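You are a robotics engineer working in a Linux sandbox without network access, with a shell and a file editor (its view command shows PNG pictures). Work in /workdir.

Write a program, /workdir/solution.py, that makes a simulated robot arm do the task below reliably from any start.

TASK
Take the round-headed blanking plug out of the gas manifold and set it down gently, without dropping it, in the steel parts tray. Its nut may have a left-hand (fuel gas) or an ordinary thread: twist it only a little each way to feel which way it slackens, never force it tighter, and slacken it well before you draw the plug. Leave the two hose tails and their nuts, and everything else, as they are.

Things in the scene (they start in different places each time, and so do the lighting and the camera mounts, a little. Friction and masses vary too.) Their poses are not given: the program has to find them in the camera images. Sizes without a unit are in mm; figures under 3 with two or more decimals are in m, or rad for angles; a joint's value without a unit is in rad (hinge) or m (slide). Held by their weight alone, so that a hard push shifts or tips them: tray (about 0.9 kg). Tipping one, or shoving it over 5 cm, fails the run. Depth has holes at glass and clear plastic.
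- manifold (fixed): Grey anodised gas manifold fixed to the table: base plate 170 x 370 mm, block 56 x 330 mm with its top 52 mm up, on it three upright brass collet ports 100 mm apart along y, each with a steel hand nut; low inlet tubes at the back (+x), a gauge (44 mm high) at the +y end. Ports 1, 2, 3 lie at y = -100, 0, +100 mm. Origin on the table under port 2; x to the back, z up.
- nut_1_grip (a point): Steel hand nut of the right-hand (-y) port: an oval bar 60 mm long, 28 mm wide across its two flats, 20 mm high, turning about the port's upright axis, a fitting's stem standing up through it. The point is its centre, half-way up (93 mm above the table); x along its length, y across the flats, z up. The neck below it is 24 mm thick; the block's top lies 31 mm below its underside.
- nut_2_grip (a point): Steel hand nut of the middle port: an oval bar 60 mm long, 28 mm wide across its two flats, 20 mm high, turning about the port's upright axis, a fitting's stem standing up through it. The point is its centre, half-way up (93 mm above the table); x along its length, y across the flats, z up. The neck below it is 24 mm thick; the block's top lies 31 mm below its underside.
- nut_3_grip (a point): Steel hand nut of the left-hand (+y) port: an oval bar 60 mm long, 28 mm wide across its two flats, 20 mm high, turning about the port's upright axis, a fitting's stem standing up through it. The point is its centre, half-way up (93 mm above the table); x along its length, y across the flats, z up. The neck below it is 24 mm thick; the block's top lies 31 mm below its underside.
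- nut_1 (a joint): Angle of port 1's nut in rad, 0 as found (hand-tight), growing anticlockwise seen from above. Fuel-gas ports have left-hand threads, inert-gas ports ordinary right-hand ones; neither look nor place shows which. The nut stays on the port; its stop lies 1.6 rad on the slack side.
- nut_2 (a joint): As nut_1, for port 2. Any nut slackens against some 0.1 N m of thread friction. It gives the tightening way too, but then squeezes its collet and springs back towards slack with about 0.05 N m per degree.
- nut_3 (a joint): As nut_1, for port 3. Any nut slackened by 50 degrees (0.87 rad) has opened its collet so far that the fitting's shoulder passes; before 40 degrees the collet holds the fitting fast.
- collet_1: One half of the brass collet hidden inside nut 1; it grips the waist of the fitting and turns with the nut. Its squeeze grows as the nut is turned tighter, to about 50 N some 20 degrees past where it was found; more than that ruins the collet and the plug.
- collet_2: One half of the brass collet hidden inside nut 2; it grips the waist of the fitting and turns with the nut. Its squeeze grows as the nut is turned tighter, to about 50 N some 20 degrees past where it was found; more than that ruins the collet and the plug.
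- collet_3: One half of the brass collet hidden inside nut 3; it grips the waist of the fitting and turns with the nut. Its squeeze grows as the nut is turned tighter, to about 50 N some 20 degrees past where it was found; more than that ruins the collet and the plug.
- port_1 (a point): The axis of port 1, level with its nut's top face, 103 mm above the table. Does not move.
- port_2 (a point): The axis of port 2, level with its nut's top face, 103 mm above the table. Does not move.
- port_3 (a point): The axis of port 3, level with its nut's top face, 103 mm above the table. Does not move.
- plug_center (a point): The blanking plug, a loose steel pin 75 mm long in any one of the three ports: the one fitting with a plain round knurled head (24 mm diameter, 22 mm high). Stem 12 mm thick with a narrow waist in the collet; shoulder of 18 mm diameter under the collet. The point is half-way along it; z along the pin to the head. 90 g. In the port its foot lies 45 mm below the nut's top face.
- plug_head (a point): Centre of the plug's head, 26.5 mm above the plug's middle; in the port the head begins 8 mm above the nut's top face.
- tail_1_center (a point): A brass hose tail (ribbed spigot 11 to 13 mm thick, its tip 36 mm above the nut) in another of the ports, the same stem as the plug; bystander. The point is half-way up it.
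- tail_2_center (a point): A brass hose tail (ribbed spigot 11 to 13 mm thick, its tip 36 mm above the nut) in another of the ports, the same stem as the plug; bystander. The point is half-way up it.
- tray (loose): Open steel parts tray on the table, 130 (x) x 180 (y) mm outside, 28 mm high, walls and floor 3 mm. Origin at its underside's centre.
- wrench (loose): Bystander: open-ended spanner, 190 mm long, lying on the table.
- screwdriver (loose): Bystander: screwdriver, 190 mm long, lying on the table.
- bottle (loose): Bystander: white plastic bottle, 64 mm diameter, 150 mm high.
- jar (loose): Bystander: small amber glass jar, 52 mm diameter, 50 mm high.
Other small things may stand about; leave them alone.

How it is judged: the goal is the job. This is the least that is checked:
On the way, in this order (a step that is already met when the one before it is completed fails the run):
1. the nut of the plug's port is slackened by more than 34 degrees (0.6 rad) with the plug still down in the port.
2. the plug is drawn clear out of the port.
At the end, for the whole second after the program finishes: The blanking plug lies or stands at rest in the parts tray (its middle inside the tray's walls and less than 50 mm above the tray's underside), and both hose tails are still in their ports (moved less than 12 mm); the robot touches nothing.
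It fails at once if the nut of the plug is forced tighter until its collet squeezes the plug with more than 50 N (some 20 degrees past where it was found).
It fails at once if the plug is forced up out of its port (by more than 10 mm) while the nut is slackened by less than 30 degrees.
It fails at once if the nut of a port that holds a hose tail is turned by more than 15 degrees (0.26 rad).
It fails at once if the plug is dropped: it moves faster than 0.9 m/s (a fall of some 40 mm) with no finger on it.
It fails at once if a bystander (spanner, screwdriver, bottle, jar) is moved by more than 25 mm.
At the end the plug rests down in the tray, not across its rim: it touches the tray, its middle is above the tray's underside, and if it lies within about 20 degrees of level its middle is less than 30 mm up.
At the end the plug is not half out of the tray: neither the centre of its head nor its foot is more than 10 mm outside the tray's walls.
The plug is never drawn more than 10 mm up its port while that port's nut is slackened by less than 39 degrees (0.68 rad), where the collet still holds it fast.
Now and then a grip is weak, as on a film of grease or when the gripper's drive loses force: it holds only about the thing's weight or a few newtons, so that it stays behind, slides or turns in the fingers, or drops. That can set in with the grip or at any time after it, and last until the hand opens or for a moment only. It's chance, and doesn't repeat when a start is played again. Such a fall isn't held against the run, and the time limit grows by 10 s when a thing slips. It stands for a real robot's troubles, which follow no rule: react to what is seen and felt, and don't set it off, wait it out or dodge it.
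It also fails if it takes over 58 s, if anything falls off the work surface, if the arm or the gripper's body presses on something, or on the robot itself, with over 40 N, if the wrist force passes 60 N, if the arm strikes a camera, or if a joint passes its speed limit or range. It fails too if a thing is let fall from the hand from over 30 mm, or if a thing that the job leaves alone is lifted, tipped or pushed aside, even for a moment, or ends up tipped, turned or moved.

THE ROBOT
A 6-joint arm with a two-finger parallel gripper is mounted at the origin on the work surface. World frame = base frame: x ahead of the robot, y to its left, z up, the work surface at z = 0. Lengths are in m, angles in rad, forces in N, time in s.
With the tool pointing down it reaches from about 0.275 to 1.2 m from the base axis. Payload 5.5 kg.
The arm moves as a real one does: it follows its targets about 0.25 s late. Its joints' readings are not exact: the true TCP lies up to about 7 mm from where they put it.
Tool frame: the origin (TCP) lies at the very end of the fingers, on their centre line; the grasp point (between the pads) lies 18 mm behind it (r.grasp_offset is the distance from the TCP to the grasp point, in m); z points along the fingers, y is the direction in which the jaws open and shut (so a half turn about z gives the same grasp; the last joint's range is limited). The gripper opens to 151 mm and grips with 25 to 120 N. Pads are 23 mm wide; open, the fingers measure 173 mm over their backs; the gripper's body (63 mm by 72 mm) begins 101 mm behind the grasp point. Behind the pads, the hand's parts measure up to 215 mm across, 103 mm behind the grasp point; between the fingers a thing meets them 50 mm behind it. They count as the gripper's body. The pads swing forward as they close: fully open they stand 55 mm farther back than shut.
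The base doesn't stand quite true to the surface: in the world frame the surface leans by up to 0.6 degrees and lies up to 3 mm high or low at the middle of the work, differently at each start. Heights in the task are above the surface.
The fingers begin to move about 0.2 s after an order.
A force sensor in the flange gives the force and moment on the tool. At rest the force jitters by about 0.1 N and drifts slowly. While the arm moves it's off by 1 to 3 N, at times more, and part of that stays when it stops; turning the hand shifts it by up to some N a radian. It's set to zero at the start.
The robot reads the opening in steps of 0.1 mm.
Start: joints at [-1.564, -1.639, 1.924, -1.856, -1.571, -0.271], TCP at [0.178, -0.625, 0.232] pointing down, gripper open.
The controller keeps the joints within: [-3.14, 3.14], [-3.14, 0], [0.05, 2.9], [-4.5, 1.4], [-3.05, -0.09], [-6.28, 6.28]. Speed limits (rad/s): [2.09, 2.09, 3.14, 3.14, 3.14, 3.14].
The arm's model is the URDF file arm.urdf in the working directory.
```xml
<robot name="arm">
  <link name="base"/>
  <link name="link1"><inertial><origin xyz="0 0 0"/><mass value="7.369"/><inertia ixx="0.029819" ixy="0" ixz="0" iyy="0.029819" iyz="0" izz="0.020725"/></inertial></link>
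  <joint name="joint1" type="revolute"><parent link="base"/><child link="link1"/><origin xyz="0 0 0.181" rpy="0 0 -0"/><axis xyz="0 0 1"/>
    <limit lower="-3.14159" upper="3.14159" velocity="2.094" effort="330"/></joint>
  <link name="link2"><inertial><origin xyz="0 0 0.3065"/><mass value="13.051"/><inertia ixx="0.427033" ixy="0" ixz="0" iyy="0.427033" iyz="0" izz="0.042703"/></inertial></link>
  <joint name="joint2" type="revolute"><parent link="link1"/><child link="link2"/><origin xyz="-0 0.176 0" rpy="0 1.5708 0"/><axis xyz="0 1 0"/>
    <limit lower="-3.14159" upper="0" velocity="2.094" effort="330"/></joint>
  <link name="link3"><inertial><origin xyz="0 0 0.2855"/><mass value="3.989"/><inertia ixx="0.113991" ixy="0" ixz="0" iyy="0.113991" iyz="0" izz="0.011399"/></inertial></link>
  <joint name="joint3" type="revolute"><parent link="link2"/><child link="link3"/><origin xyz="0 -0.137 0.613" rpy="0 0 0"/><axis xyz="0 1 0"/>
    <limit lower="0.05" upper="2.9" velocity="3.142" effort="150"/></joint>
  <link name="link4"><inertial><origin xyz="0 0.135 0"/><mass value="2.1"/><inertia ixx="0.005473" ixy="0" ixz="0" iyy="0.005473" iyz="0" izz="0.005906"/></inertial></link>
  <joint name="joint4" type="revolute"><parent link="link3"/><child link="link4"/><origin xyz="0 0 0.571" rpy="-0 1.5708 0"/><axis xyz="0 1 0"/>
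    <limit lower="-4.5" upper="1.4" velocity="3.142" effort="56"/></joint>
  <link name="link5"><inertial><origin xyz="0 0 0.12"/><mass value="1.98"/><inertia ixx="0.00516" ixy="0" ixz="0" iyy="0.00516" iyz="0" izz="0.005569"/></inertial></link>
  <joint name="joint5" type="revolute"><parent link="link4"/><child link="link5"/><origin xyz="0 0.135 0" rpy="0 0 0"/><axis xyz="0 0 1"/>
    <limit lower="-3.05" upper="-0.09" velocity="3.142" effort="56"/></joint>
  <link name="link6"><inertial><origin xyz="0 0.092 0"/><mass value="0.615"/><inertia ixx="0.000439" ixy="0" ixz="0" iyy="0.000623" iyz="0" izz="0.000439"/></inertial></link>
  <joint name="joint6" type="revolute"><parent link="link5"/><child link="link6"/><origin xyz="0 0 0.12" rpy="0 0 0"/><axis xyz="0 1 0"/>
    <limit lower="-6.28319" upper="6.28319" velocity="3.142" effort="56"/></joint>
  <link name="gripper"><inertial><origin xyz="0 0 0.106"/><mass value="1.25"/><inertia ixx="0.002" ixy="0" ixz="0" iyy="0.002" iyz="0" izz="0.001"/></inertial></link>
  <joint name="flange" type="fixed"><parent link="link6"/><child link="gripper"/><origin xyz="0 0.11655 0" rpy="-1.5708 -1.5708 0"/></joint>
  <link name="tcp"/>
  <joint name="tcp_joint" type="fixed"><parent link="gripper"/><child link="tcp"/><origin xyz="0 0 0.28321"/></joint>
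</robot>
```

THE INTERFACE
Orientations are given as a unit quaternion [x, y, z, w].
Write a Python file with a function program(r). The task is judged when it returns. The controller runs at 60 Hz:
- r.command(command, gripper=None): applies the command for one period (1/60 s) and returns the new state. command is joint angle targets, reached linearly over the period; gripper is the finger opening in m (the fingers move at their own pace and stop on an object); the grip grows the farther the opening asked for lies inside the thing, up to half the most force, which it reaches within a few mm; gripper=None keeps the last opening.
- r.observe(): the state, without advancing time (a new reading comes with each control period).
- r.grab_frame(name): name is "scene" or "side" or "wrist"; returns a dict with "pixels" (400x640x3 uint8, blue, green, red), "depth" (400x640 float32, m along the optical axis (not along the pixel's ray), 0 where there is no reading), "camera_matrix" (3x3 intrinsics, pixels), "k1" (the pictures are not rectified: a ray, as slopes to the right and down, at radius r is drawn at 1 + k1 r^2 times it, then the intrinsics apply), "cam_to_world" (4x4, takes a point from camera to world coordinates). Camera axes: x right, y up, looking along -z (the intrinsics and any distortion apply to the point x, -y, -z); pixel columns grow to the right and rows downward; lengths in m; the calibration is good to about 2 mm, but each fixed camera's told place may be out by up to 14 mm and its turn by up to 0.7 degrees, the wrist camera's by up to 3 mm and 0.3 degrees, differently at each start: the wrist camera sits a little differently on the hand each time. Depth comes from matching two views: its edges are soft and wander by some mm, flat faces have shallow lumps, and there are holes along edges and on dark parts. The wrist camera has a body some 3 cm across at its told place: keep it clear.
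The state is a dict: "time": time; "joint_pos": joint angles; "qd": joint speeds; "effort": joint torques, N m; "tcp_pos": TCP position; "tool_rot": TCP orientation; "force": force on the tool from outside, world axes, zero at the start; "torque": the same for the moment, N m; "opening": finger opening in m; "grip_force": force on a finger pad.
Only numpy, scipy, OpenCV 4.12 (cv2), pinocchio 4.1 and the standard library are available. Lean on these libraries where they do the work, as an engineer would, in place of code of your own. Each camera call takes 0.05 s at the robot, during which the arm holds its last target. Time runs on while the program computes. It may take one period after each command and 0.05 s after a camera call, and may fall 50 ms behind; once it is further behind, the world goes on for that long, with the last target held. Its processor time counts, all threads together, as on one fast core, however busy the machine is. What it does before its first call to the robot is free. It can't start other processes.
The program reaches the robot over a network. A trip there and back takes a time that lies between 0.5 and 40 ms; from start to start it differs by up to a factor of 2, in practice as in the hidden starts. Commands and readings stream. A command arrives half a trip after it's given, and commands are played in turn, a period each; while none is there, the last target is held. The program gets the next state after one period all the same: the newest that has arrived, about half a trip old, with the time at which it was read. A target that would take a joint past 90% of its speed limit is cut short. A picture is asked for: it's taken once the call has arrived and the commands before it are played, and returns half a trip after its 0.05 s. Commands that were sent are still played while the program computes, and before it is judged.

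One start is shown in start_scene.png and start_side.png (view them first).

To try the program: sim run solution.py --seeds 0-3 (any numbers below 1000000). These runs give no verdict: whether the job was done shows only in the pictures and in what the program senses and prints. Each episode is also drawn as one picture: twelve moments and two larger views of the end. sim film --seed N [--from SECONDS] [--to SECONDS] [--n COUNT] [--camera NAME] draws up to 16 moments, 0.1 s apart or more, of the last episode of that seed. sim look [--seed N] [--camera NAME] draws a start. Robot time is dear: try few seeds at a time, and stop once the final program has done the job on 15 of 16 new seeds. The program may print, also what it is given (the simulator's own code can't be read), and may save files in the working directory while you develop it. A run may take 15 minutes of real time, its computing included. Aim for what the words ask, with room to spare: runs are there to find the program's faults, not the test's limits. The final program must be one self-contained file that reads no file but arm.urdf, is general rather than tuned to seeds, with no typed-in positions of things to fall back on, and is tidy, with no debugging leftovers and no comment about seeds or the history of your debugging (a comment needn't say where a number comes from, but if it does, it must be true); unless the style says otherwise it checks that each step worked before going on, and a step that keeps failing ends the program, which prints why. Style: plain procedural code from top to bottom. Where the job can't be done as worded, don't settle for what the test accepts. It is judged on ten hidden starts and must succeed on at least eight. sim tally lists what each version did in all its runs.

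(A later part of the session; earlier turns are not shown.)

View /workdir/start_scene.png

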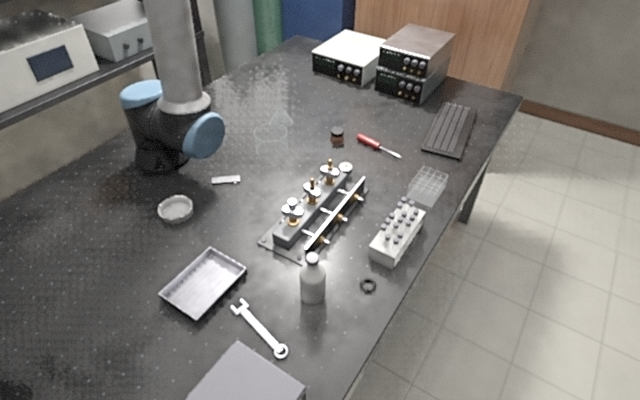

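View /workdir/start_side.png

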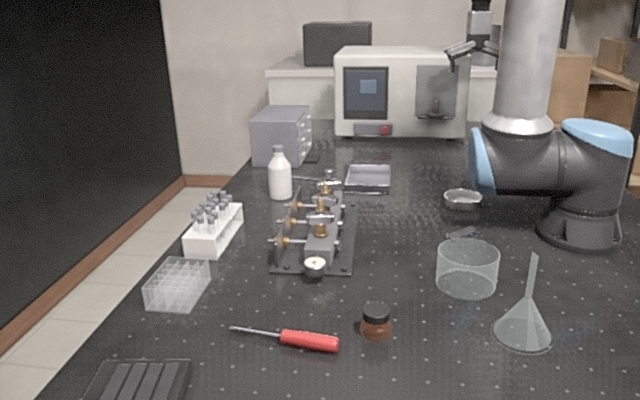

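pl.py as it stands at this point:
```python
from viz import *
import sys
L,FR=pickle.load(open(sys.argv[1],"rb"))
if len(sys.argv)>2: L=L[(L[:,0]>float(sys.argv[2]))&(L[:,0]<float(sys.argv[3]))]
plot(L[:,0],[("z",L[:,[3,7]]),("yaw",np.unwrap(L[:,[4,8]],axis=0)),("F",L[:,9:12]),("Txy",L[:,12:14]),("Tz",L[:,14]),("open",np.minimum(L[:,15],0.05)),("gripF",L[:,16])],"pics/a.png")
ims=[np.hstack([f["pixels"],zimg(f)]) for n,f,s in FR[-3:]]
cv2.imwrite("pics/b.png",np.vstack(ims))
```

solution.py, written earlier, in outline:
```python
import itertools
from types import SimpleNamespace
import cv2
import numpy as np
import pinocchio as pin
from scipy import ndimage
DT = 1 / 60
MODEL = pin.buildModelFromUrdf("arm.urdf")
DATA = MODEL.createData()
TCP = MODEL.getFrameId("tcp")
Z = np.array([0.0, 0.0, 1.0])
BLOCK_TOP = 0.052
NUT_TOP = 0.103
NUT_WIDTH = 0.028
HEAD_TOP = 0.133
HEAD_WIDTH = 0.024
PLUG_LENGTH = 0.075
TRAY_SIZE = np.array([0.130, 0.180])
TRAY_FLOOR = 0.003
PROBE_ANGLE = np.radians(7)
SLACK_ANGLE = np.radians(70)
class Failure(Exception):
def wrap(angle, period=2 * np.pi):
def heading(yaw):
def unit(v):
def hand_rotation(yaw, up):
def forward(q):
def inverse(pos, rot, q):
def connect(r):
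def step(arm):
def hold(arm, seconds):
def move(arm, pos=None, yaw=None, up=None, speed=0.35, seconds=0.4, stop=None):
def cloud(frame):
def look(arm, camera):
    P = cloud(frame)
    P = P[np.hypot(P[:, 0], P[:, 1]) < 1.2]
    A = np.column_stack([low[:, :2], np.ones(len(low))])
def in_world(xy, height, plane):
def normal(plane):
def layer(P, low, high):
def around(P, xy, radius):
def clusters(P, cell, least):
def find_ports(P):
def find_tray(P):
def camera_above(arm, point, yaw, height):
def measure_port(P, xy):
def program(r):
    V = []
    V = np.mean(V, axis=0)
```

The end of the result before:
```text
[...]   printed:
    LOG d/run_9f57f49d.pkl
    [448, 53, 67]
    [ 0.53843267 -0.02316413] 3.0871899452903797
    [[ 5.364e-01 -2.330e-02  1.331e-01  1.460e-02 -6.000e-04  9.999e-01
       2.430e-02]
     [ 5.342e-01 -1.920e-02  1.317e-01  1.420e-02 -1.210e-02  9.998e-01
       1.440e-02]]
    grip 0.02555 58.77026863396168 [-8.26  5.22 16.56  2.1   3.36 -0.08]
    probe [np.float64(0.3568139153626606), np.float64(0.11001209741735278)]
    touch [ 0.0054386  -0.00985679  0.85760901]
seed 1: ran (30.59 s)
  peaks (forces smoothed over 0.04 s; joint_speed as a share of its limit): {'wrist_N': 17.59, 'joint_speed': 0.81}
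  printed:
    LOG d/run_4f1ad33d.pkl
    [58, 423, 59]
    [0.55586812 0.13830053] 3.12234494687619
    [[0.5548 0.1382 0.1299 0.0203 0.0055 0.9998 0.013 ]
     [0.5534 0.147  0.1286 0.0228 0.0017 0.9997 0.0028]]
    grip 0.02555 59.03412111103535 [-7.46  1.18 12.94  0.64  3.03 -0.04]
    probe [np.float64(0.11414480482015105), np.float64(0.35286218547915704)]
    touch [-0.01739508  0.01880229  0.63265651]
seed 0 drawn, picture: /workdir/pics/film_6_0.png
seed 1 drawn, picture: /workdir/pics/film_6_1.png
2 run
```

```bash
cd /workdir; python pl.py d/run_9f57f49d.pkl 9 30
```

View /workdir/pics/a.png

View /workdir/pics/b.png

View /workdir/pics/film_6_0.png

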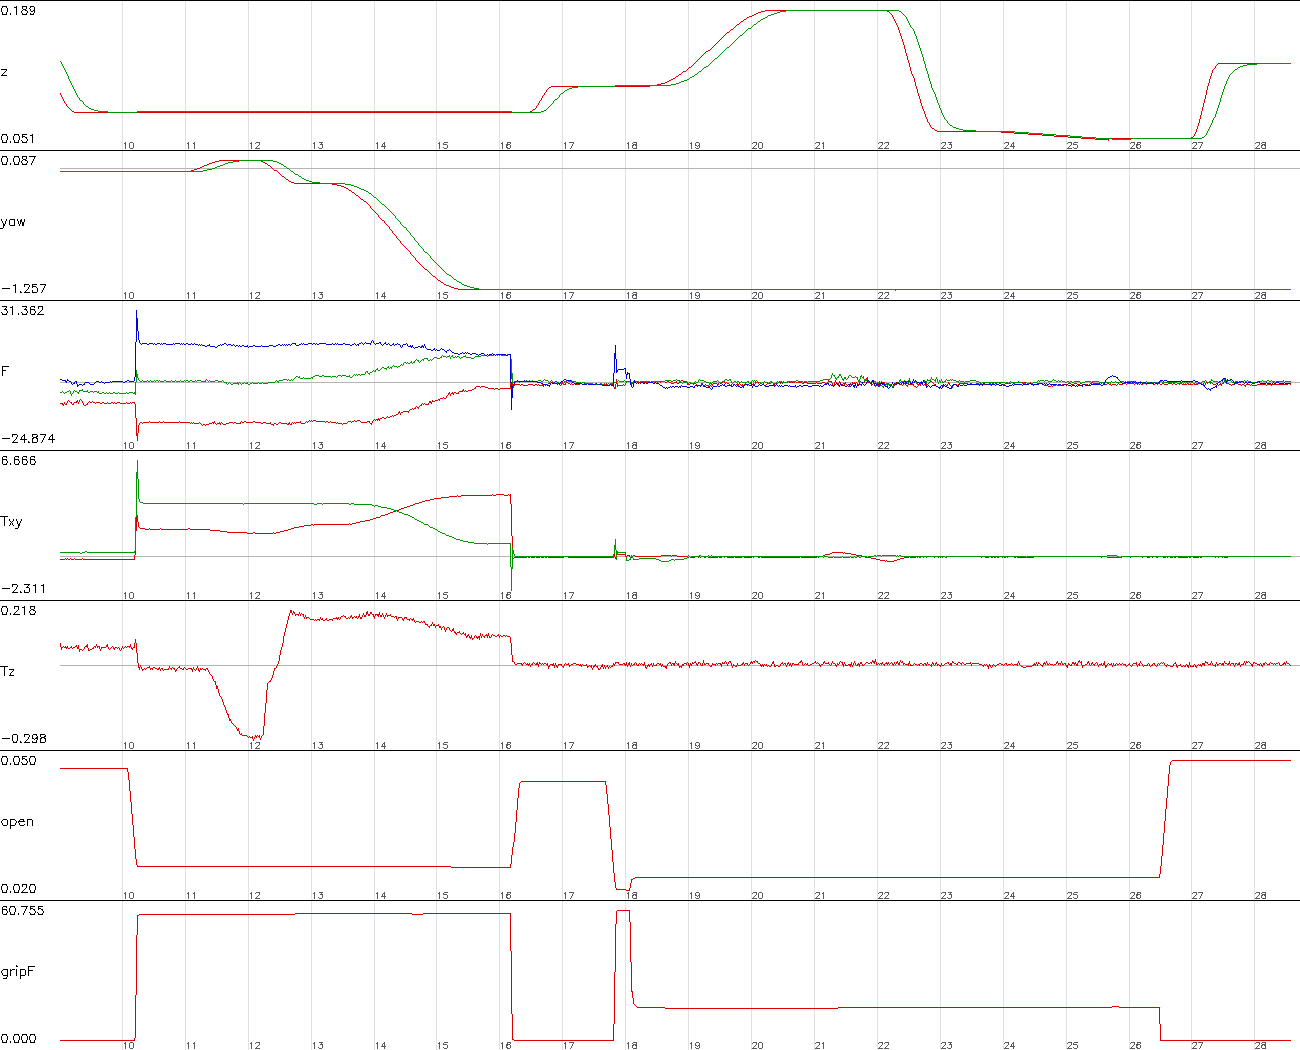

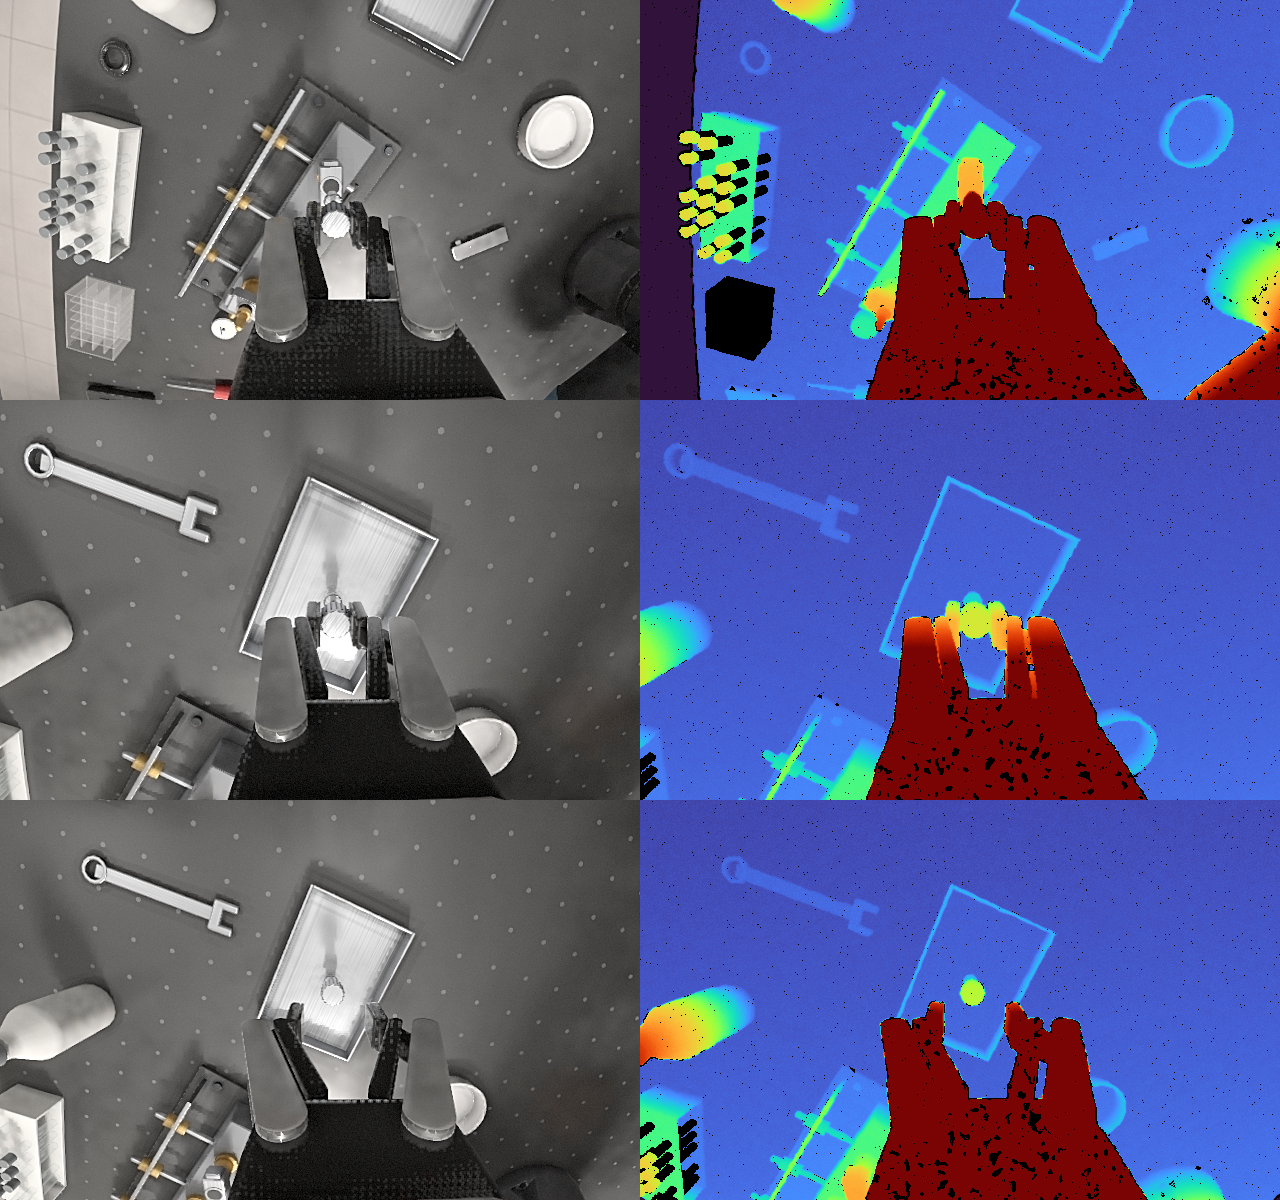

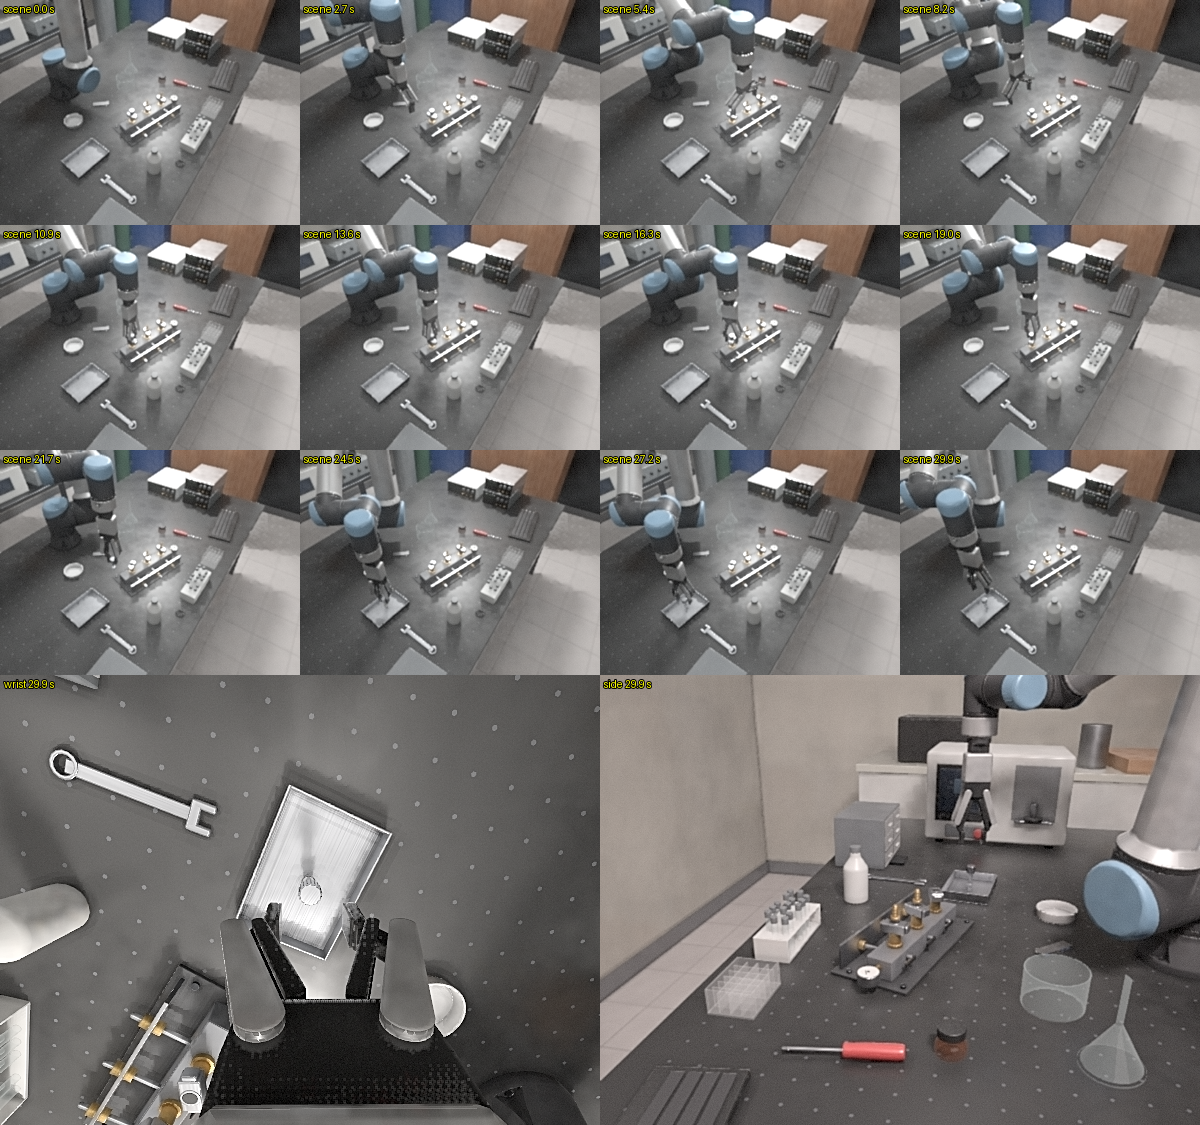

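```bash
cd /workdir; cat > solution.py <<'E'
"""Take the blanking plug out of the gas manifold and set it down in the parts tray.

1. Find the manifold and the tray, then measure the plug's port with the wrist camera.
2. Twist the nut a little each way, and turn it the way that resists less.
3. Draw the plug by its head and stand it on the tray's floor.

Lengths are in m and angles in rad. Point clouds hold world x, y and height above the table.
"""
import itertools
from types import SimpleNamespace

import cv2
import numpy as np
import pinocchio as pin
from scipy import ndimage

cv2.setNumThreads(1)

DT = 1 / 60
MODEL = pin.buildModelFromUrdf("arm.urdf")
DATA = MODEL.createData()
TCP = MODEL.getFrameId("tcp")
REACH = 1.2
CAMERA_OFFSET = 0.083       # from the hand's axis to the wrist camera, along tool x
CELL = 0.004                # grid size of the height maps

# Sizes of the things, and heights above the table.
BLOCK_TOP = 0.052
NUT_TOP = 0.103
NUT_WIDTH = 0.028
HEAD_TOP = 0.133
HEAD_WIDTH = 0.024
HEAD_LENGTH = 0.022
PLUG_LENGTH = 0.075
TRAY_HALF = np.array([0.090, 0.065])    # along its length, across it
TRAY_FLOOR = 0.003

VIEW_HEIGHT = 0.19          # of the fingertips, for pictures from the wrist
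CARRY_HEIGHT = 0.165        # of the plug's foot: above the hose tails and the bottle
NUT_GRIP_HEIGHT = 0.081     # of the fingertips, on the nut
HEAD_GRIP_DEPTH = 0.024     # of the fingertips, below the top of an upright plug
JAWS_CLEAR = 0.046          # opening that passes over the nut and the head
SQUEEZE = 0.012             # how far inside a thing the jaws are ordered
FIRM_GRIP = 40.0            # N on a pad
PROBE_ANGLE = np.radians(7)
SLACK_ANGLE = np.radians(70)
SLACK_ENOUGH = np.radians(57)
ATTEMPTS = 4


class Failure(Exception):
    """A step cannot be completed."""


# ---------------------------------------------------------------- geometry

def wrap(angle, period=np.pi):
    return (angle + period / 2) % period - period / 2


def unit(v):
    return v / np.linalg.norm(v)


def heading(yaw):
    return np.array([np.cos(yaw), np.sin(yaw), 0.0])


def planar(yaw):
    """The plane rotation whose columns are the directions along and across yaw."""
    return np.array([[np.cos(yaw), -np.sin(yaw)], [np.sin(yaw), np.cos(yaw)]])


def in_world(xy, height, plane):
    return np.r_[xy, xy @ plane[:2] + plane[2] + height]


# ---------------------------------------------------------------- motion

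def forward(q):
    pin.framesForwardKinematics(MODEL, DATA, q)
    return DATA.oMf[TCP].translation.copy(), DATA.oMf[TCP].rotation.copy()


def inverse(pos, rot, q):
    for _ in range(20):
        p, R = forward(q)
        error = np.r_[pos - p, pin.log3(rot @ R.T)]
        if np.abs(error).max() < 1e-6:
            return q
        J = pin.computeFrameJacobian(MODEL, DATA, q, TCP, pin.LOCAL_WORLD_ALIGNED)
        q = q + np.linalg.solve(J, error)
    raise Failure("a pose is out of the arm's reach")


def connect(r):
    """The arm's record: its targets (the hand points along -up), last state and camera correction."""
    state = r.observe()
    q = np.array(state["joint_pos"])
    pos, R = forward(q)
    return SimpleNamespace(r=r, state=state, q=q, pos=pos, yaw=np.arctan2(R[1, 0], R[0, 0]),
                           up=-R[:, 2], jaws=None, camera_shift=np.zeros(2))


def step(arm):
    """Send the present targets for one period."""
    x = unit(heading(arm.yaw) - (heading(arm.yaw) @ arm.up) * arm.up)
    arm.q = inverse(arm.pos, np.column_stack([x, np.cross(x, arm.up), -arm.up]), arm.q)
    arm.state = arm.r.command(arm.q, arm.jaws)
    return arm.state


def hold(arm, seconds):
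    """Keep still; return the mean force and moment over the last 0.15 s."""
    states = [step(arm) for _ in range(round(seconds / DT))][-9:]
    return np.mean([s["force"] for s in states], axis=0), np.mean([s["torque"] for s in states], axis=0)


def move(arm, pos=None, yaw=None, up=None, via=None, seconds=0.2, stop=None):
    """Move smoothly, bending towards via if given. Return False if stop(state) cut the move short."""
    p0, yaw0, up0 = arm.pos, arm.yaw, arm.up
    pos = p0 if pos is None else pos
    yaw = yaw0 if yaw is None else yaw
    up = up0 if up is None else up
    via = (p0 + pos) / 2 if via is None else via
    distance = np.linalg.norm(via - p0) + np.linalg.norm(pos - via)
    seconds = max(seconds, distance / 0.3, 2.0 * np.sqrt(distance), abs(yaw - yaw0) / 1.3)
    for t in np.linspace(0, 1, int(seconds / DT) + 1)[1:]:
        s = (1 - np.cos(np.pi * t)) / 2
        arm.pos = (1 - s) ** 2 * p0 + 2 * s * (1 - s) * via + s ** 2 * pos
        arm.yaw = yaw0 + s * (yaw - yaw0)
        arm.up = unit(up0 + s * (up - up0))
        state = step(arm)
        if stop is not None and stop(state):
            return False
    return True


def nearest_yaw(arm, yaw):
    """Of the hand's two yaws along a line, the nearer one that keeps the last joint well in range."""
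    turn = wrap(yaw - arm.yaw)
    if abs(arm.q[5] - turn) > 4.2:
        turn -= np.pi * np.sign(turn)
    return arm.yaw + turn


def halt(arm):
    """Take back the lead that the target has over the arm."""
    arm.pos = np.array(arm.state["tcp_pos"])


def pushed(state, zero, limit):
    return np.linalg.norm(state["force"] - zero) > limit


def reach_down(arm, target, yaw, jaws):
    """Bring the open fingers down around a thing from above; return whether the way was free."""
    arm.jaws = jaws
    above = target + (arm.pos[2] - target[2]) * arm.up
    move(arm, above, yaw)
    zero, _ = hold(arm, 0.3)
    if move(arm, target, seconds=np.linalg.norm(above - target) / 0.08, stop=lambda s: pushed(s, zero, 12)):
        return True
    halt(arm)
    return False


def grip(arm, width):
    """Close gently on a thing of the given width; return whether it is held firmly."""
    for arm.jaws in np.linspace(width + 0.004, width - SQUEEZE, 24):
        step(arm)
    hold(arm, 0.4)
    return abs(arm.state["opening"] - width) < 0.006 and arm.state["grip_force"] > FIRM_GRIP


def release(arm):
    for arm.jaws in np.linspace(arm.state["opening"], JAWS_CLEAR, 18):
        step(arm)
    hold(arm, 0.3)


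def plug_lost(state):
    return state["opening"] < HEAD_WIDTH - 0.008


# ---------------------------------------------------------------- vision

def look(arm, camera="wrist"):
    """Take a picture; return its point cloud and the table's plane (z = a x + b y + c)."""
    if camera == "wrist":
        hold(arm, 0.55)
    frame = arm.r.grab_frame(camera)
    v, u = np.nonzero(frame["depth"] > 0)
    pixels = np.column_stack([u, v]).astype(np.float32)[:, None]
    rays = cv2.undistortPoints(pixels, frame["camera_matrix"], np.array([frame["k1"], 0, 0, 0]))[:, 0]
    z, T = frame["depth"][v, u], frame["cam_to_world"]
    P = np.column_stack([rays[:, 0] * z, -rays[:, 1] * z, -z]) @ T[:3, :3].T + T[:3, 3]
    if camera == "wrist":
        P[:, :2] += planar(arm.yaw) @ arm.camera_shift
    P = P[np.hypot(P[:, 0], P[:, 1]) < REACH - CELL]

    low = layer(P, -0.05, 0.05)[::7]
    A = np.column_stack([low[:, :2], np.ones(len(low))])
    plane = np.array([0, 0, np.median(low[:, 2])])
    for tolerance in (0.02, 0.01, 0.006, 0.004, 0.003):
        near = np.abs(A @ plane - low[:, 2]) < tolerance
        plane = np.linalg.lstsq(A[near], low[near, 2], rcond=None)[0]
    P[:, 2] -= P[:, :2] @ plane[:2] + plane[2]
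    return P, plane


def look_down_at(arm, xy, yaw=None):
    """Put the wrist camera straight above xy and look."""
    yaw = arm.yaw if yaw is None else yaw
    if arm.pos[2] < VIEW_HEIGHT - 0.005:
        move(arm, arm.pos + (VIEW_HEIGHT - arm.pos[2]) * arm.up)
    move(arm, np.r_[xy[:2], VIEW_HEIGHT] - CAMERA_OFFSET * heading(yaw), yaw)
    return look(arm)


def layer(P, low, high):
    return P[(P[:, 2] > low) & (P[:, 2] < high)]


def around(P, xy, radius):
    return P[np.hypot(P[:, 0] - xy[0], P[:, 1] - xy[1]) < radius]


def cells(P):
    return tuple(((P[:, :2] + REACH) / CELL).astype(int).T)


def height_map(P):
    """The greatest height in each cell, below the level of the hand; -1 where nothing was seen."""
    P = layer(P, -0.02, 0.15)
    grid = np.full((round(2 * REACH / CELL),) * 2, -1.0)
    np.maximum.at(grid, cells(P), P[:, 2])
    return grid


def clusters(P, gap, least):
    """Groups of at least `least` points that hang together when seen from above."""
    if len(P) == 0:
        return []
    ij = tuple(((P[:, :2] - P[:, :2].min(0)) / gap).astype(int).T)
    grid = np.zeros((ij[0].max() + 1, ij[1].max() + 1), bool)
    grid[ij] = True
    labels = ndimage.label(grid, np.ones((3, 3)))[0][ij]
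    return [P[labels == i] for i in np.nonzero(np.bincount(labels) >= least)[0]]


def long_axis(offsets):
    axis = np.linalg.eigh(offsets.T @ offsets)[1][:, 1]
    return np.arctan2(axis[1], axis[0])


def find_ports(P):
    """Three posts in a row, 100 mm apart, with the block's top under them; or None."""
    posts = [c[:, :2].mean(0) for c in clusters(layer(P, 0.085, 0.145), 0.006, 12)
             if np.ptp(c[:, :2], axis=0).max() < 0.1]
    top = layer(P, BLOCK_TOP - 0.008, BLOCK_TOP + 0.008)[:, :2]
    best, best_score = None, 100
    for a, b in itertools.combinations(posts, 2):
        middle = min(posts, key=lambda p: np.linalg.norm(p - (a + b) / 2))
        if abs(np.linalg.norm(b - a) - 0.2) > 0.025 or np.linalg.norm(middle - (a + b) / 2) > 0.018:
            continue
        local = (top - middle) @ planar(np.arctan2(b[1] - a[1], b[0] - a[0]))
        score = np.all(np.abs(local) < [0.165, 0.028], axis=1).sum()
        if score > best_score:
            best, best_score = np.array([a, middle, b]), score
    return best


def find_tray(P):
    """Centre and lengthwise yaw of a low, empty rim of the tray's size; or None."""
    heights = height_map(P)
    box = ndimage.find_objects((heights > -1).astype(int))[0]
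    rim = ndimage.maximum_filter((heights[box] > 0.012) & (heights[box] < 0.04), 3).astype(np.float32)
    raised = (heights[box] > 0.012).astype(np.float32)
    offsets = np.moveaxis(np.mgrid[-30:31, -30:31], 0, -1) * CELL
    best, best_score = None, 0.6
    for yaw in np.radians(np.arange(0, 180, 5)):
        outside = (np.abs(offsets @ planar(yaw)) - TRAY_HALF).max(-1)
        wall, floor = np.abs(outside + 0.001) < CELL, outside < -0.015
        score = cv2.filter2D(rim, -1, wall / wall.sum()) - 2 * cv2.filter2D(raised, -1, floor / floor.sum())
        if score.max() > best_score:
            cell = np.add(np.unravel_index(score.argmax(), score.shape), [box[0].start, box[1].start])
            best, best_score = ((cell + 0.5) * CELL - REACH, yaw), score.max()
    return best


def find_head(P):
    """Centre and height of the top of P, if that is a disc as wide as the plug's head; or None."""
    if len(P) < 60:
        return None
    level = np.percentile(P[:, 2], 85)
    discs = clusters(layer(P, level - 0.004, level + 0.004), 0.003, 50)
    if not discs:
        return None
    disc = max(discs, key=len)
    centre = disc[:, :2].mean(0)
    width = np.sqrt(8 * disc[:, :2].var(0).sum())
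    return (centre, np.median(disc[:, 2])) if abs(width - HEAD_WIDTH) < 0.005 else None


def head_in_port(P, port):
    return find_head(around(layer(P, HEAD_TOP - 0.008, NUT_TOP + PLUG_LENGTH + 0.005), port, 0.035))


def measure_port(P, port):
    """Axis of the plug's port and the yaw of its nut."""
    head = head_in_port(P, port)
    if head is None:
        raise Failure("the plug's head is not to be seen on its port")
    nut = around(layer(P, NUT_TOP - 0.006, NUT_TOP + 0.006), head[0], 0.034)
    return head[0], long_axis(nut[:, :2] - head[0])


def held_head_height(arm):
    """Height of the top of the upright plug between the fingers; None if it is not there."""
    P, _ = look(arm)
    seen = around(layer(P, arm.pos[2] - 0.035, arm.pos[2] + 0.05), arm.pos + HEAD_GRIP_DEPTH * arm.up, 0.006)
    return np.median(seen[:, 2]) if len(seen) > 20 and not plug_lost(arm.state) else None


def find_loose_plug(P, before):
    """The plug among the points that stand higher than in the map `before`; or None."""
    P = layer(P, 0.007, 0.092)
    ground = before[cells(P)]
    new = P[(ground > -1) & (P[:, 2] > ground + 0.006)]
    for blob in sorted(clusters(new, 0.005, 80), key=len, reverse=True):
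        middle = blob[:, :2].mean(0)
        yaw = long_axis(blob[:, :2] - middle)
        local = (blob[:, :2] - middle) @ planar(yaw)
        low, high = np.percentile(local, [1, 99], axis=0)
        length, width = high - low
        head = find_head(blob)
        if head is not None and head[1] > PLUG_LENGTH - 0.006:
            return SimpleNamespace(xy=head[0], top=head[1], middle=head[0], upright=True, in_port=False)
        if 0.05 < length < PLUG_LENGTH + 0.012 and 0.015 < width < HEAD_WIDTH + 0.01:
            ends = [local[:, 0] < low[0] + HEAD_LENGTH, local[:, 0] > high[0] - HEAD_LENGTH]
            foot, head = sorted((blob[end] for end in ends), key=len)
            return SimpleNamespace(xy=head[:, :2].mean(0), top=np.percentile(head[:, 2], 90),
                                   middle=middle + planar(yaw) @ (low + high) / 2, upright=False, in_port=False,
                                   yaw=yaw, foot_top=np.percentile(foot[:, 2], 90))
    return None


# ---------------------------------------------------------------- the job

def survey(arm):
    """Find the tray and the plug's port, and square the hand and its camera to the table."""
    ports = tray = None
    for camera in ("scene", "side", "scene"):
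        overview, _ = look(arm, camera)
        ports = find_ports(overview) if ports is None else ports
        tray = find_tray(overview) if tray is None else tray
        if ports is not None and tray is not None:
            break
    else:
        raise Failure("the fixed cameras do not show both the manifold and the tray")

    P, _ = look_down_at(arm, tray[0])
    clouds = [P]
    tray = find_tray(around(P, tray[0], 0.2))
    if tray is None:
        raise Failure("the wrist camera does not show the tray")

    row = ports[2] - ports[0]
    back = wrap(np.arctan2(row[1], row[0]) + np.pi / 2)
    P, _ = look_down_at(arm, ports[1], back - np.pi)
    clouds.append(P)
    heads = [head for head in (head_in_port(P, port) for port in ports) if head is not None]
    if len(heads) != 1:
        raise Failure(f"{len(heads)} round heads seen on the manifold instead of one")
    port, nut_yaw = measure_port(P, heads[0][0])

    # The camera's mounting errors cancel between two views half a turn apart.
    first_yaw = nearest_yaw(arm, nut_yaw)
    centres, planes, nut_yaws = [], [], []
    for yaw in (first_yaw, first_yaw + np.pi):
        P, plane = look_down_at(arm, port, yaw)
        centre, nut_yaw = measure_port(P, port)
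        clouds.append(P)
        centres.append(centre)
        planes.append(plane)
        nut_yaws.append(first_yaw + wrap(nut_yaw - first_yaw))
    port, plane = np.mean(centres, axis=0), np.mean(planes, axis=0)
    arm.camera_shift = (port - centres[1]) @ planar(arm.yaw)
    move(arm, up=unit(np.r_[-plane[:2], 1]))
    return SimpleNamespace(port=port, head=in_world(port, HEAD_TOP, plane), nut_yaw=np.mean(nut_yaws),
                           front=-heading(back), tray=tray[0], tray_yaw=tray[1],
                           clouds=clouds, overview=overview)


def resistance(arm, torque, zero, direction):
    """The moment with which the nut opposes a turn in the given direction (+1 is anticlockwise)."""
    return -direction * (torque - zero) @ arm.up


def nut_square_in_jaws(state):
    return abs(state["opening"] - NUT_WIDTH + 0.002) < 0.003 and state["grip_force"] > 1


def feel_thread(arm, found_yaw, zero):
    """Twist the nut a little each way; return the direction in which it slackens, or 0 if unclear."""
    felt = {}
    for direction in (1, -1):
        move(arm, yaw=found_yaw + direction * PROBE_ANGLE, seconds=0.7,
             stop=lambda s: resistance(arm, s["torque"], zero, direction) > 0.4)
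        felt[direction] = resistance(arm, hold(arm, 0.45)[1], zero, direction)
        if not nut_square_in_jaws(arm.state):
            break
    else:
        print(f"nut resists {felt[1]:.2f} N m anticlockwise, {felt[-1]:.2f} N m clockwise")
        slack = min(felt, key=felt.get)
        if felt[-slack] - felt[slack] > 0.12:
            return slack
    move(arm, yaw=found_yaw, seconds=0.5)
    hold(arm, 0.3)
    return 0


def slacken_nut(arm, site):
    """Turn the nut of the plug's port until the camera shows it well slack."""
    direction, turned = 0, 0.0
    for _ in range(ATTEMPTS):
        yaw = nearest_yaw(arm, site.nut_yaw + turned)
        found_yaw = yaw - turned
        if reach_down(arm, site.head + (NUT_GRIP_HEIGHT - HEAD_TOP) * arm.up, yaw, JAWS_CLEAR):
            force_zero, torque_zero = hold(arm, 0.5)
            if grip(arm, NUT_WIDTH):
                direction = direction or feel_thread(arm, found_yaw, torque_zero)
                if direction:
                    move(arm, yaw=found_yaw + direction * SLACK_ANGLE, seconds=2.0,
                         stop=lambda s: (resistance(arm, s["torque"], torque_zero, direction) > 0.55
                                         or pushed(s, force_zero, 40) or not nut_square_in_jaws(s)))
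                    hold(arm, 0.3)
            release(arm)
        P, _ = look_down_at(arm, site.port)
        turned = wrap(measure_port(P, site.port)[1] - site.nut_yaw)
        print(f"nut turned by {np.degrees(turned):.0f} degrees")
        if direction * turned > SLACK_ENOUGH:
            return
    raise Failure("the nut could not be slackened")


def locate_plug(arm, site, near):
    """Look for the plug around `near`, over the tray and at its port, and wait for it to lie still."""
    P, plane = look_down_at(arm, near)
    head = head_in_port(P, site.port)
    if head is not None:
        if np.linalg.norm(near - site.port) > 0.03:
            return locate_plug(arm, site, site.port)
        return SimpleNamespace(xy=head[0], top=head[1], middle=head[0], upright=True, in_port=True,
                               cloud=P, plane=plane)

    before = ndimage.maximum_filter(height_map(np.vstack(site.clouds)), 5)
    before = np.where(before > -1, before, ndimage.maximum_filter(height_map(site.overview), 9))
    plug = find_loose_plug(P, before)
    opposite = arm.yaw + np.pi * np.sign(arm.q[5])
    for xy in (near, site.tray, site.port):
        if plug is None:
            P, plane = look_down_at(arm, xy, opposite)
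            plug = find_loose_plug(P, before)
    for _ in range(12):
        if plug is None:
            raise Failure("the plug is nowhere to be seen")
        last = plug.xy
        P, plane = look_down_at(arm, last)
        plug = find_loose_plug(P, before)
        if plug is not None and np.linalg.norm(plug.xy - last) < 0.002:
            plug.cloud, plug.plane = P, plane
            return plug
    raise Failure("the plug does not come to rest")


def rests_in_tray(site, plug):
    """Whether the plug is inside the walls, standing on the floor or lying down in the tray."""
    head, foot = plug.xy, plug.middle + 1.4 * (plug.middle - plug.xy)
    inside = np.all(np.abs((np.array([head, foot]) - site.tray) @ planar(site.tray_yaw)) < TRAY_HALF + 0.003)
    return inside and (plug.upright or min(plug.top, plug.foot_top) < TRAY_FLOOR + HEAD_WIDTH + 0.008)


def take_upright(arm, plug):
    """Grip a standing plug by its head and raise it; return whether it is safely in hand."""
    target = in_world(plug.xy, plug.top, plug.plane) - HEAD_GRIP_DEPTH * arm.up
    if not reach_down(arm, target, arm.yaw, JAWS_CLEAR):
        return False
    zero, _ = hold(arm, 0.4)
    if not grip(arm, HEAD_WIDTH):
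        return False

    # Check that the plug follows the hand while its foot is still inside the port.
    rise = 0.025
    free = move(arm, target + rise * arm.up, seconds=0.9, stop=lambda s: pushed(s, zero, 20))
    top = held_head_height(arm) if free else None
    if top is None or top < plug.top + rise - 0.004 or arm.state["grip_force"] < FIRM_GRIP:
        if not plug_lost(arm.state):
            move(arm, target if top is None else arm.pos - max(0.0, top - plug.top) * arm.up, seconds=0.7,
                 stop=lambda s: pushed(s, zero, 20))
            hold(arm, 0.3)
        return False
    clear = NUT_TOP + 0.02 - (plug.top - PLUG_LENGTH)
    move(arm, target + max(clear, rise) * arm.up, seconds=0.7, stop=lambda s: pushed(s, zero, 20))
    if pushed(arm.state, zero, 20):
        halt(arm)
        hold(arm, 0.3)
        raise Failure("the plug jams in its port")
    return not plug_lost(arm.state)


def take_lying(arm, plug):
    """Grip a fallen plug across its head and raise it; return whether it is in hand."""
    tips = plug.top - HEAD_WIDTH + 0.005
    nearby = around(layer(plug.cloud, tips, 0.15), plug.xy, 0.06)[:, :2] - plug.xy
    for skew in np.radians([0, 15, -15, 30, -30]):
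        along, across = np.abs(nearby @ planar(plug.yaw + skew)).T
        if np.sum((along < 0.014) & (across > 0.019) & (across < 0.034)) < 10:
            break
    else:
        raise Failure("there is no room for the fingers beside the fallen plug")
    target = in_world(plug.xy, tips, plug.plane)
    if not (reach_down(arm, target, nearest_yaw(arm, plug.yaw + skew), 0.04) and grip(arm, HEAD_WIDTH)):
        return False
    return move(arm, target + (CARRY_HEIGHT - tips) * arm.up, seconds=1.2, stop=plug_lost)


def set_down(arm, site, plug):
    """Carry the plug to the tray and lower it onto the floor; return whether it stayed in hand."""
    if plug.upright:
        hang = PLUG_LENGTH - HEAD_GRIP_DEPTH
    else:
        hang = abs(plug.top - plug.foot_top) + 0.005
    over_tray = np.r_[site.tray, CARRY_HEIGHT + hang]
    # Swing out in front of the manifold, so that the plug does not travel over the hose tails.
    via = np.r_[arm.pos[:2], over_tray[2]] + (0.14 * site.front if plug.in_port else 0)
    if not (move(arm, over_tray, nearest_yaw(arm, site.tray_yaw), via=via, stop=plug_lost)
            and move(arm, np.r_[site.tray, hang + 0.045], seconds=1.0, stop=plug_lost)):
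        return False

    # The plug may have slid in the fingers: measure the way left, and feel for the floor at its end.
    top = held_head_height(arm)
    if top is None:
        return False
    gap = top - TRAY_FLOOR - (PLUG_LENGTH if plug.upright else HEAD_WIDTH)
    margin = 0.005 if plug.upright else hang
    lowest = arm.pos[2] - gap - 0.004
    zero, _ = hold(arm, 0.15)
    if not move(arm, arm.pos - max(0.0, gap - margin) * arm.up, seconds=0.9, stop=lambda s: pushed(s, zero, 8)):
        halt(arm)
    else:
        zero, _ = hold(arm, 0.45)
        while arm.state["tcp_pos"][2] > lowest and (arm.state["force"] - zero) @ arm.up < 3:
            arm.pos = arm.pos - 0.005 * DT * arm.up
            step(arm)
        halt(arm)
    hold(arm, 0.3)
    return not plug_lost(arm.state)


def move_plug(arm, site):
    """Bring the plug to the tray, taking it up again wherever it slips from the hand."""
    plug = locate_plug(arm, site, site.port)
    for _ in range(ATTEMPTS):
        taken = take_upright(arm, plug) if plug.upright else take_lying(arm, plug)
        if not (taken and set_down(arm, site, plug)):
            print("the grip on the plug did not hold")
        near = np.array(arm.state["tcp_pos"][:2])
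        release(arm)
        plug = locate_plug(arm, site, near)
        if rests_in_tray(site, plug):
            print("done: the plug", "stands" if plug.upright else "lies", "in the tray")
            return
    raise Failure("the plug could not be brought to the tray")


def program(r):
    arm = connect(r)
    try:
        site = survey(arm)
        slacken_nut(arm, site)
        move_plug(arm, site)
    except Failure as why:
        print("stopped:", why)
E
python - <<'E'
from solution import *
import solution as S, pickle,glob,time
class R:
    def __init__(s,f): s.f=f
    def grab_frame(s,n): return s.f
fs=[]
for g in glob.glob("d/t1_*"):
    F,_=pickle.load(open(g,"rb")); fs+=[(n,F[n][0]) for n in ("scene","side","tray","man")]
for g in glob.glob("d/run_*"):
    _,F=pickle.load(open(g,"rb")); fs+=[(n,f) for n,f,s in F[:3]]
for n,f in fs:
    t=time.time();P,pl=look(SimpleNamespace(r=R(f)),"x"); t1=time.time(); p=find_ports(P); print(n,find_tray(P),None if p is None else [head_in_port(P,x) is not None for x in p],round(t1-t,2),round(time.time()-t1,2))
E
```

```text
scene (array([ 0.482, -0.326]), np.float64(1.4835298641951802)) [False, False, False] 0.05 0.64
side (array([ 0.482, -0.326]), np.float64(1.5707963267948966)) None 0.03 0.54
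tray (array([ 0.478, -0.318]), np.float64(1.4835298641951802)) None 0.05 0.3
man (array([ 0.486, -0.322]), np.float64(1.4835298641951802)) [False, True, False] 0.04 0.34
scene (array([ 0.482, -0.302]), np.float64(1.6580627893946132)) [False, False, False] 0.03 0.62
side (array([ 0.506, -0.31 ]), np.float64(1.6580627893946132)) [False, False, False] 0.05 0.57
tray (array([ 0.486, -0.31 ]), np.float64(1.6580627893946132)) None 0.04 0.31
man (array([ 0.49 , -0.314]), np.float64(1.6580627893946132)) [False, True, False] 0.04 0.33
scene (array([ 0.462, -0.298]), np.float64(1.4835298641951802)) [False, False, False] 0.03 0.65
wrist (array([ 0.47 , -0.302]), np.float64(1.4835298641951802)) None 0.04 0.18
wrist (array([ 0.478, -0.306]), np.float64(1.4835298641951802)) [True, False, False] 0.04 0.31
scene (array([ 0.482, -0.326]), np.float64(1.4835298641951802)) [False, False, False] 0.04 0.65
wrist (array([ 0.482, -0.322]), np.float64(1.4835298641951802)) None 0.04 0.17
wrist None [False, True, False] 0.04 0.31
```

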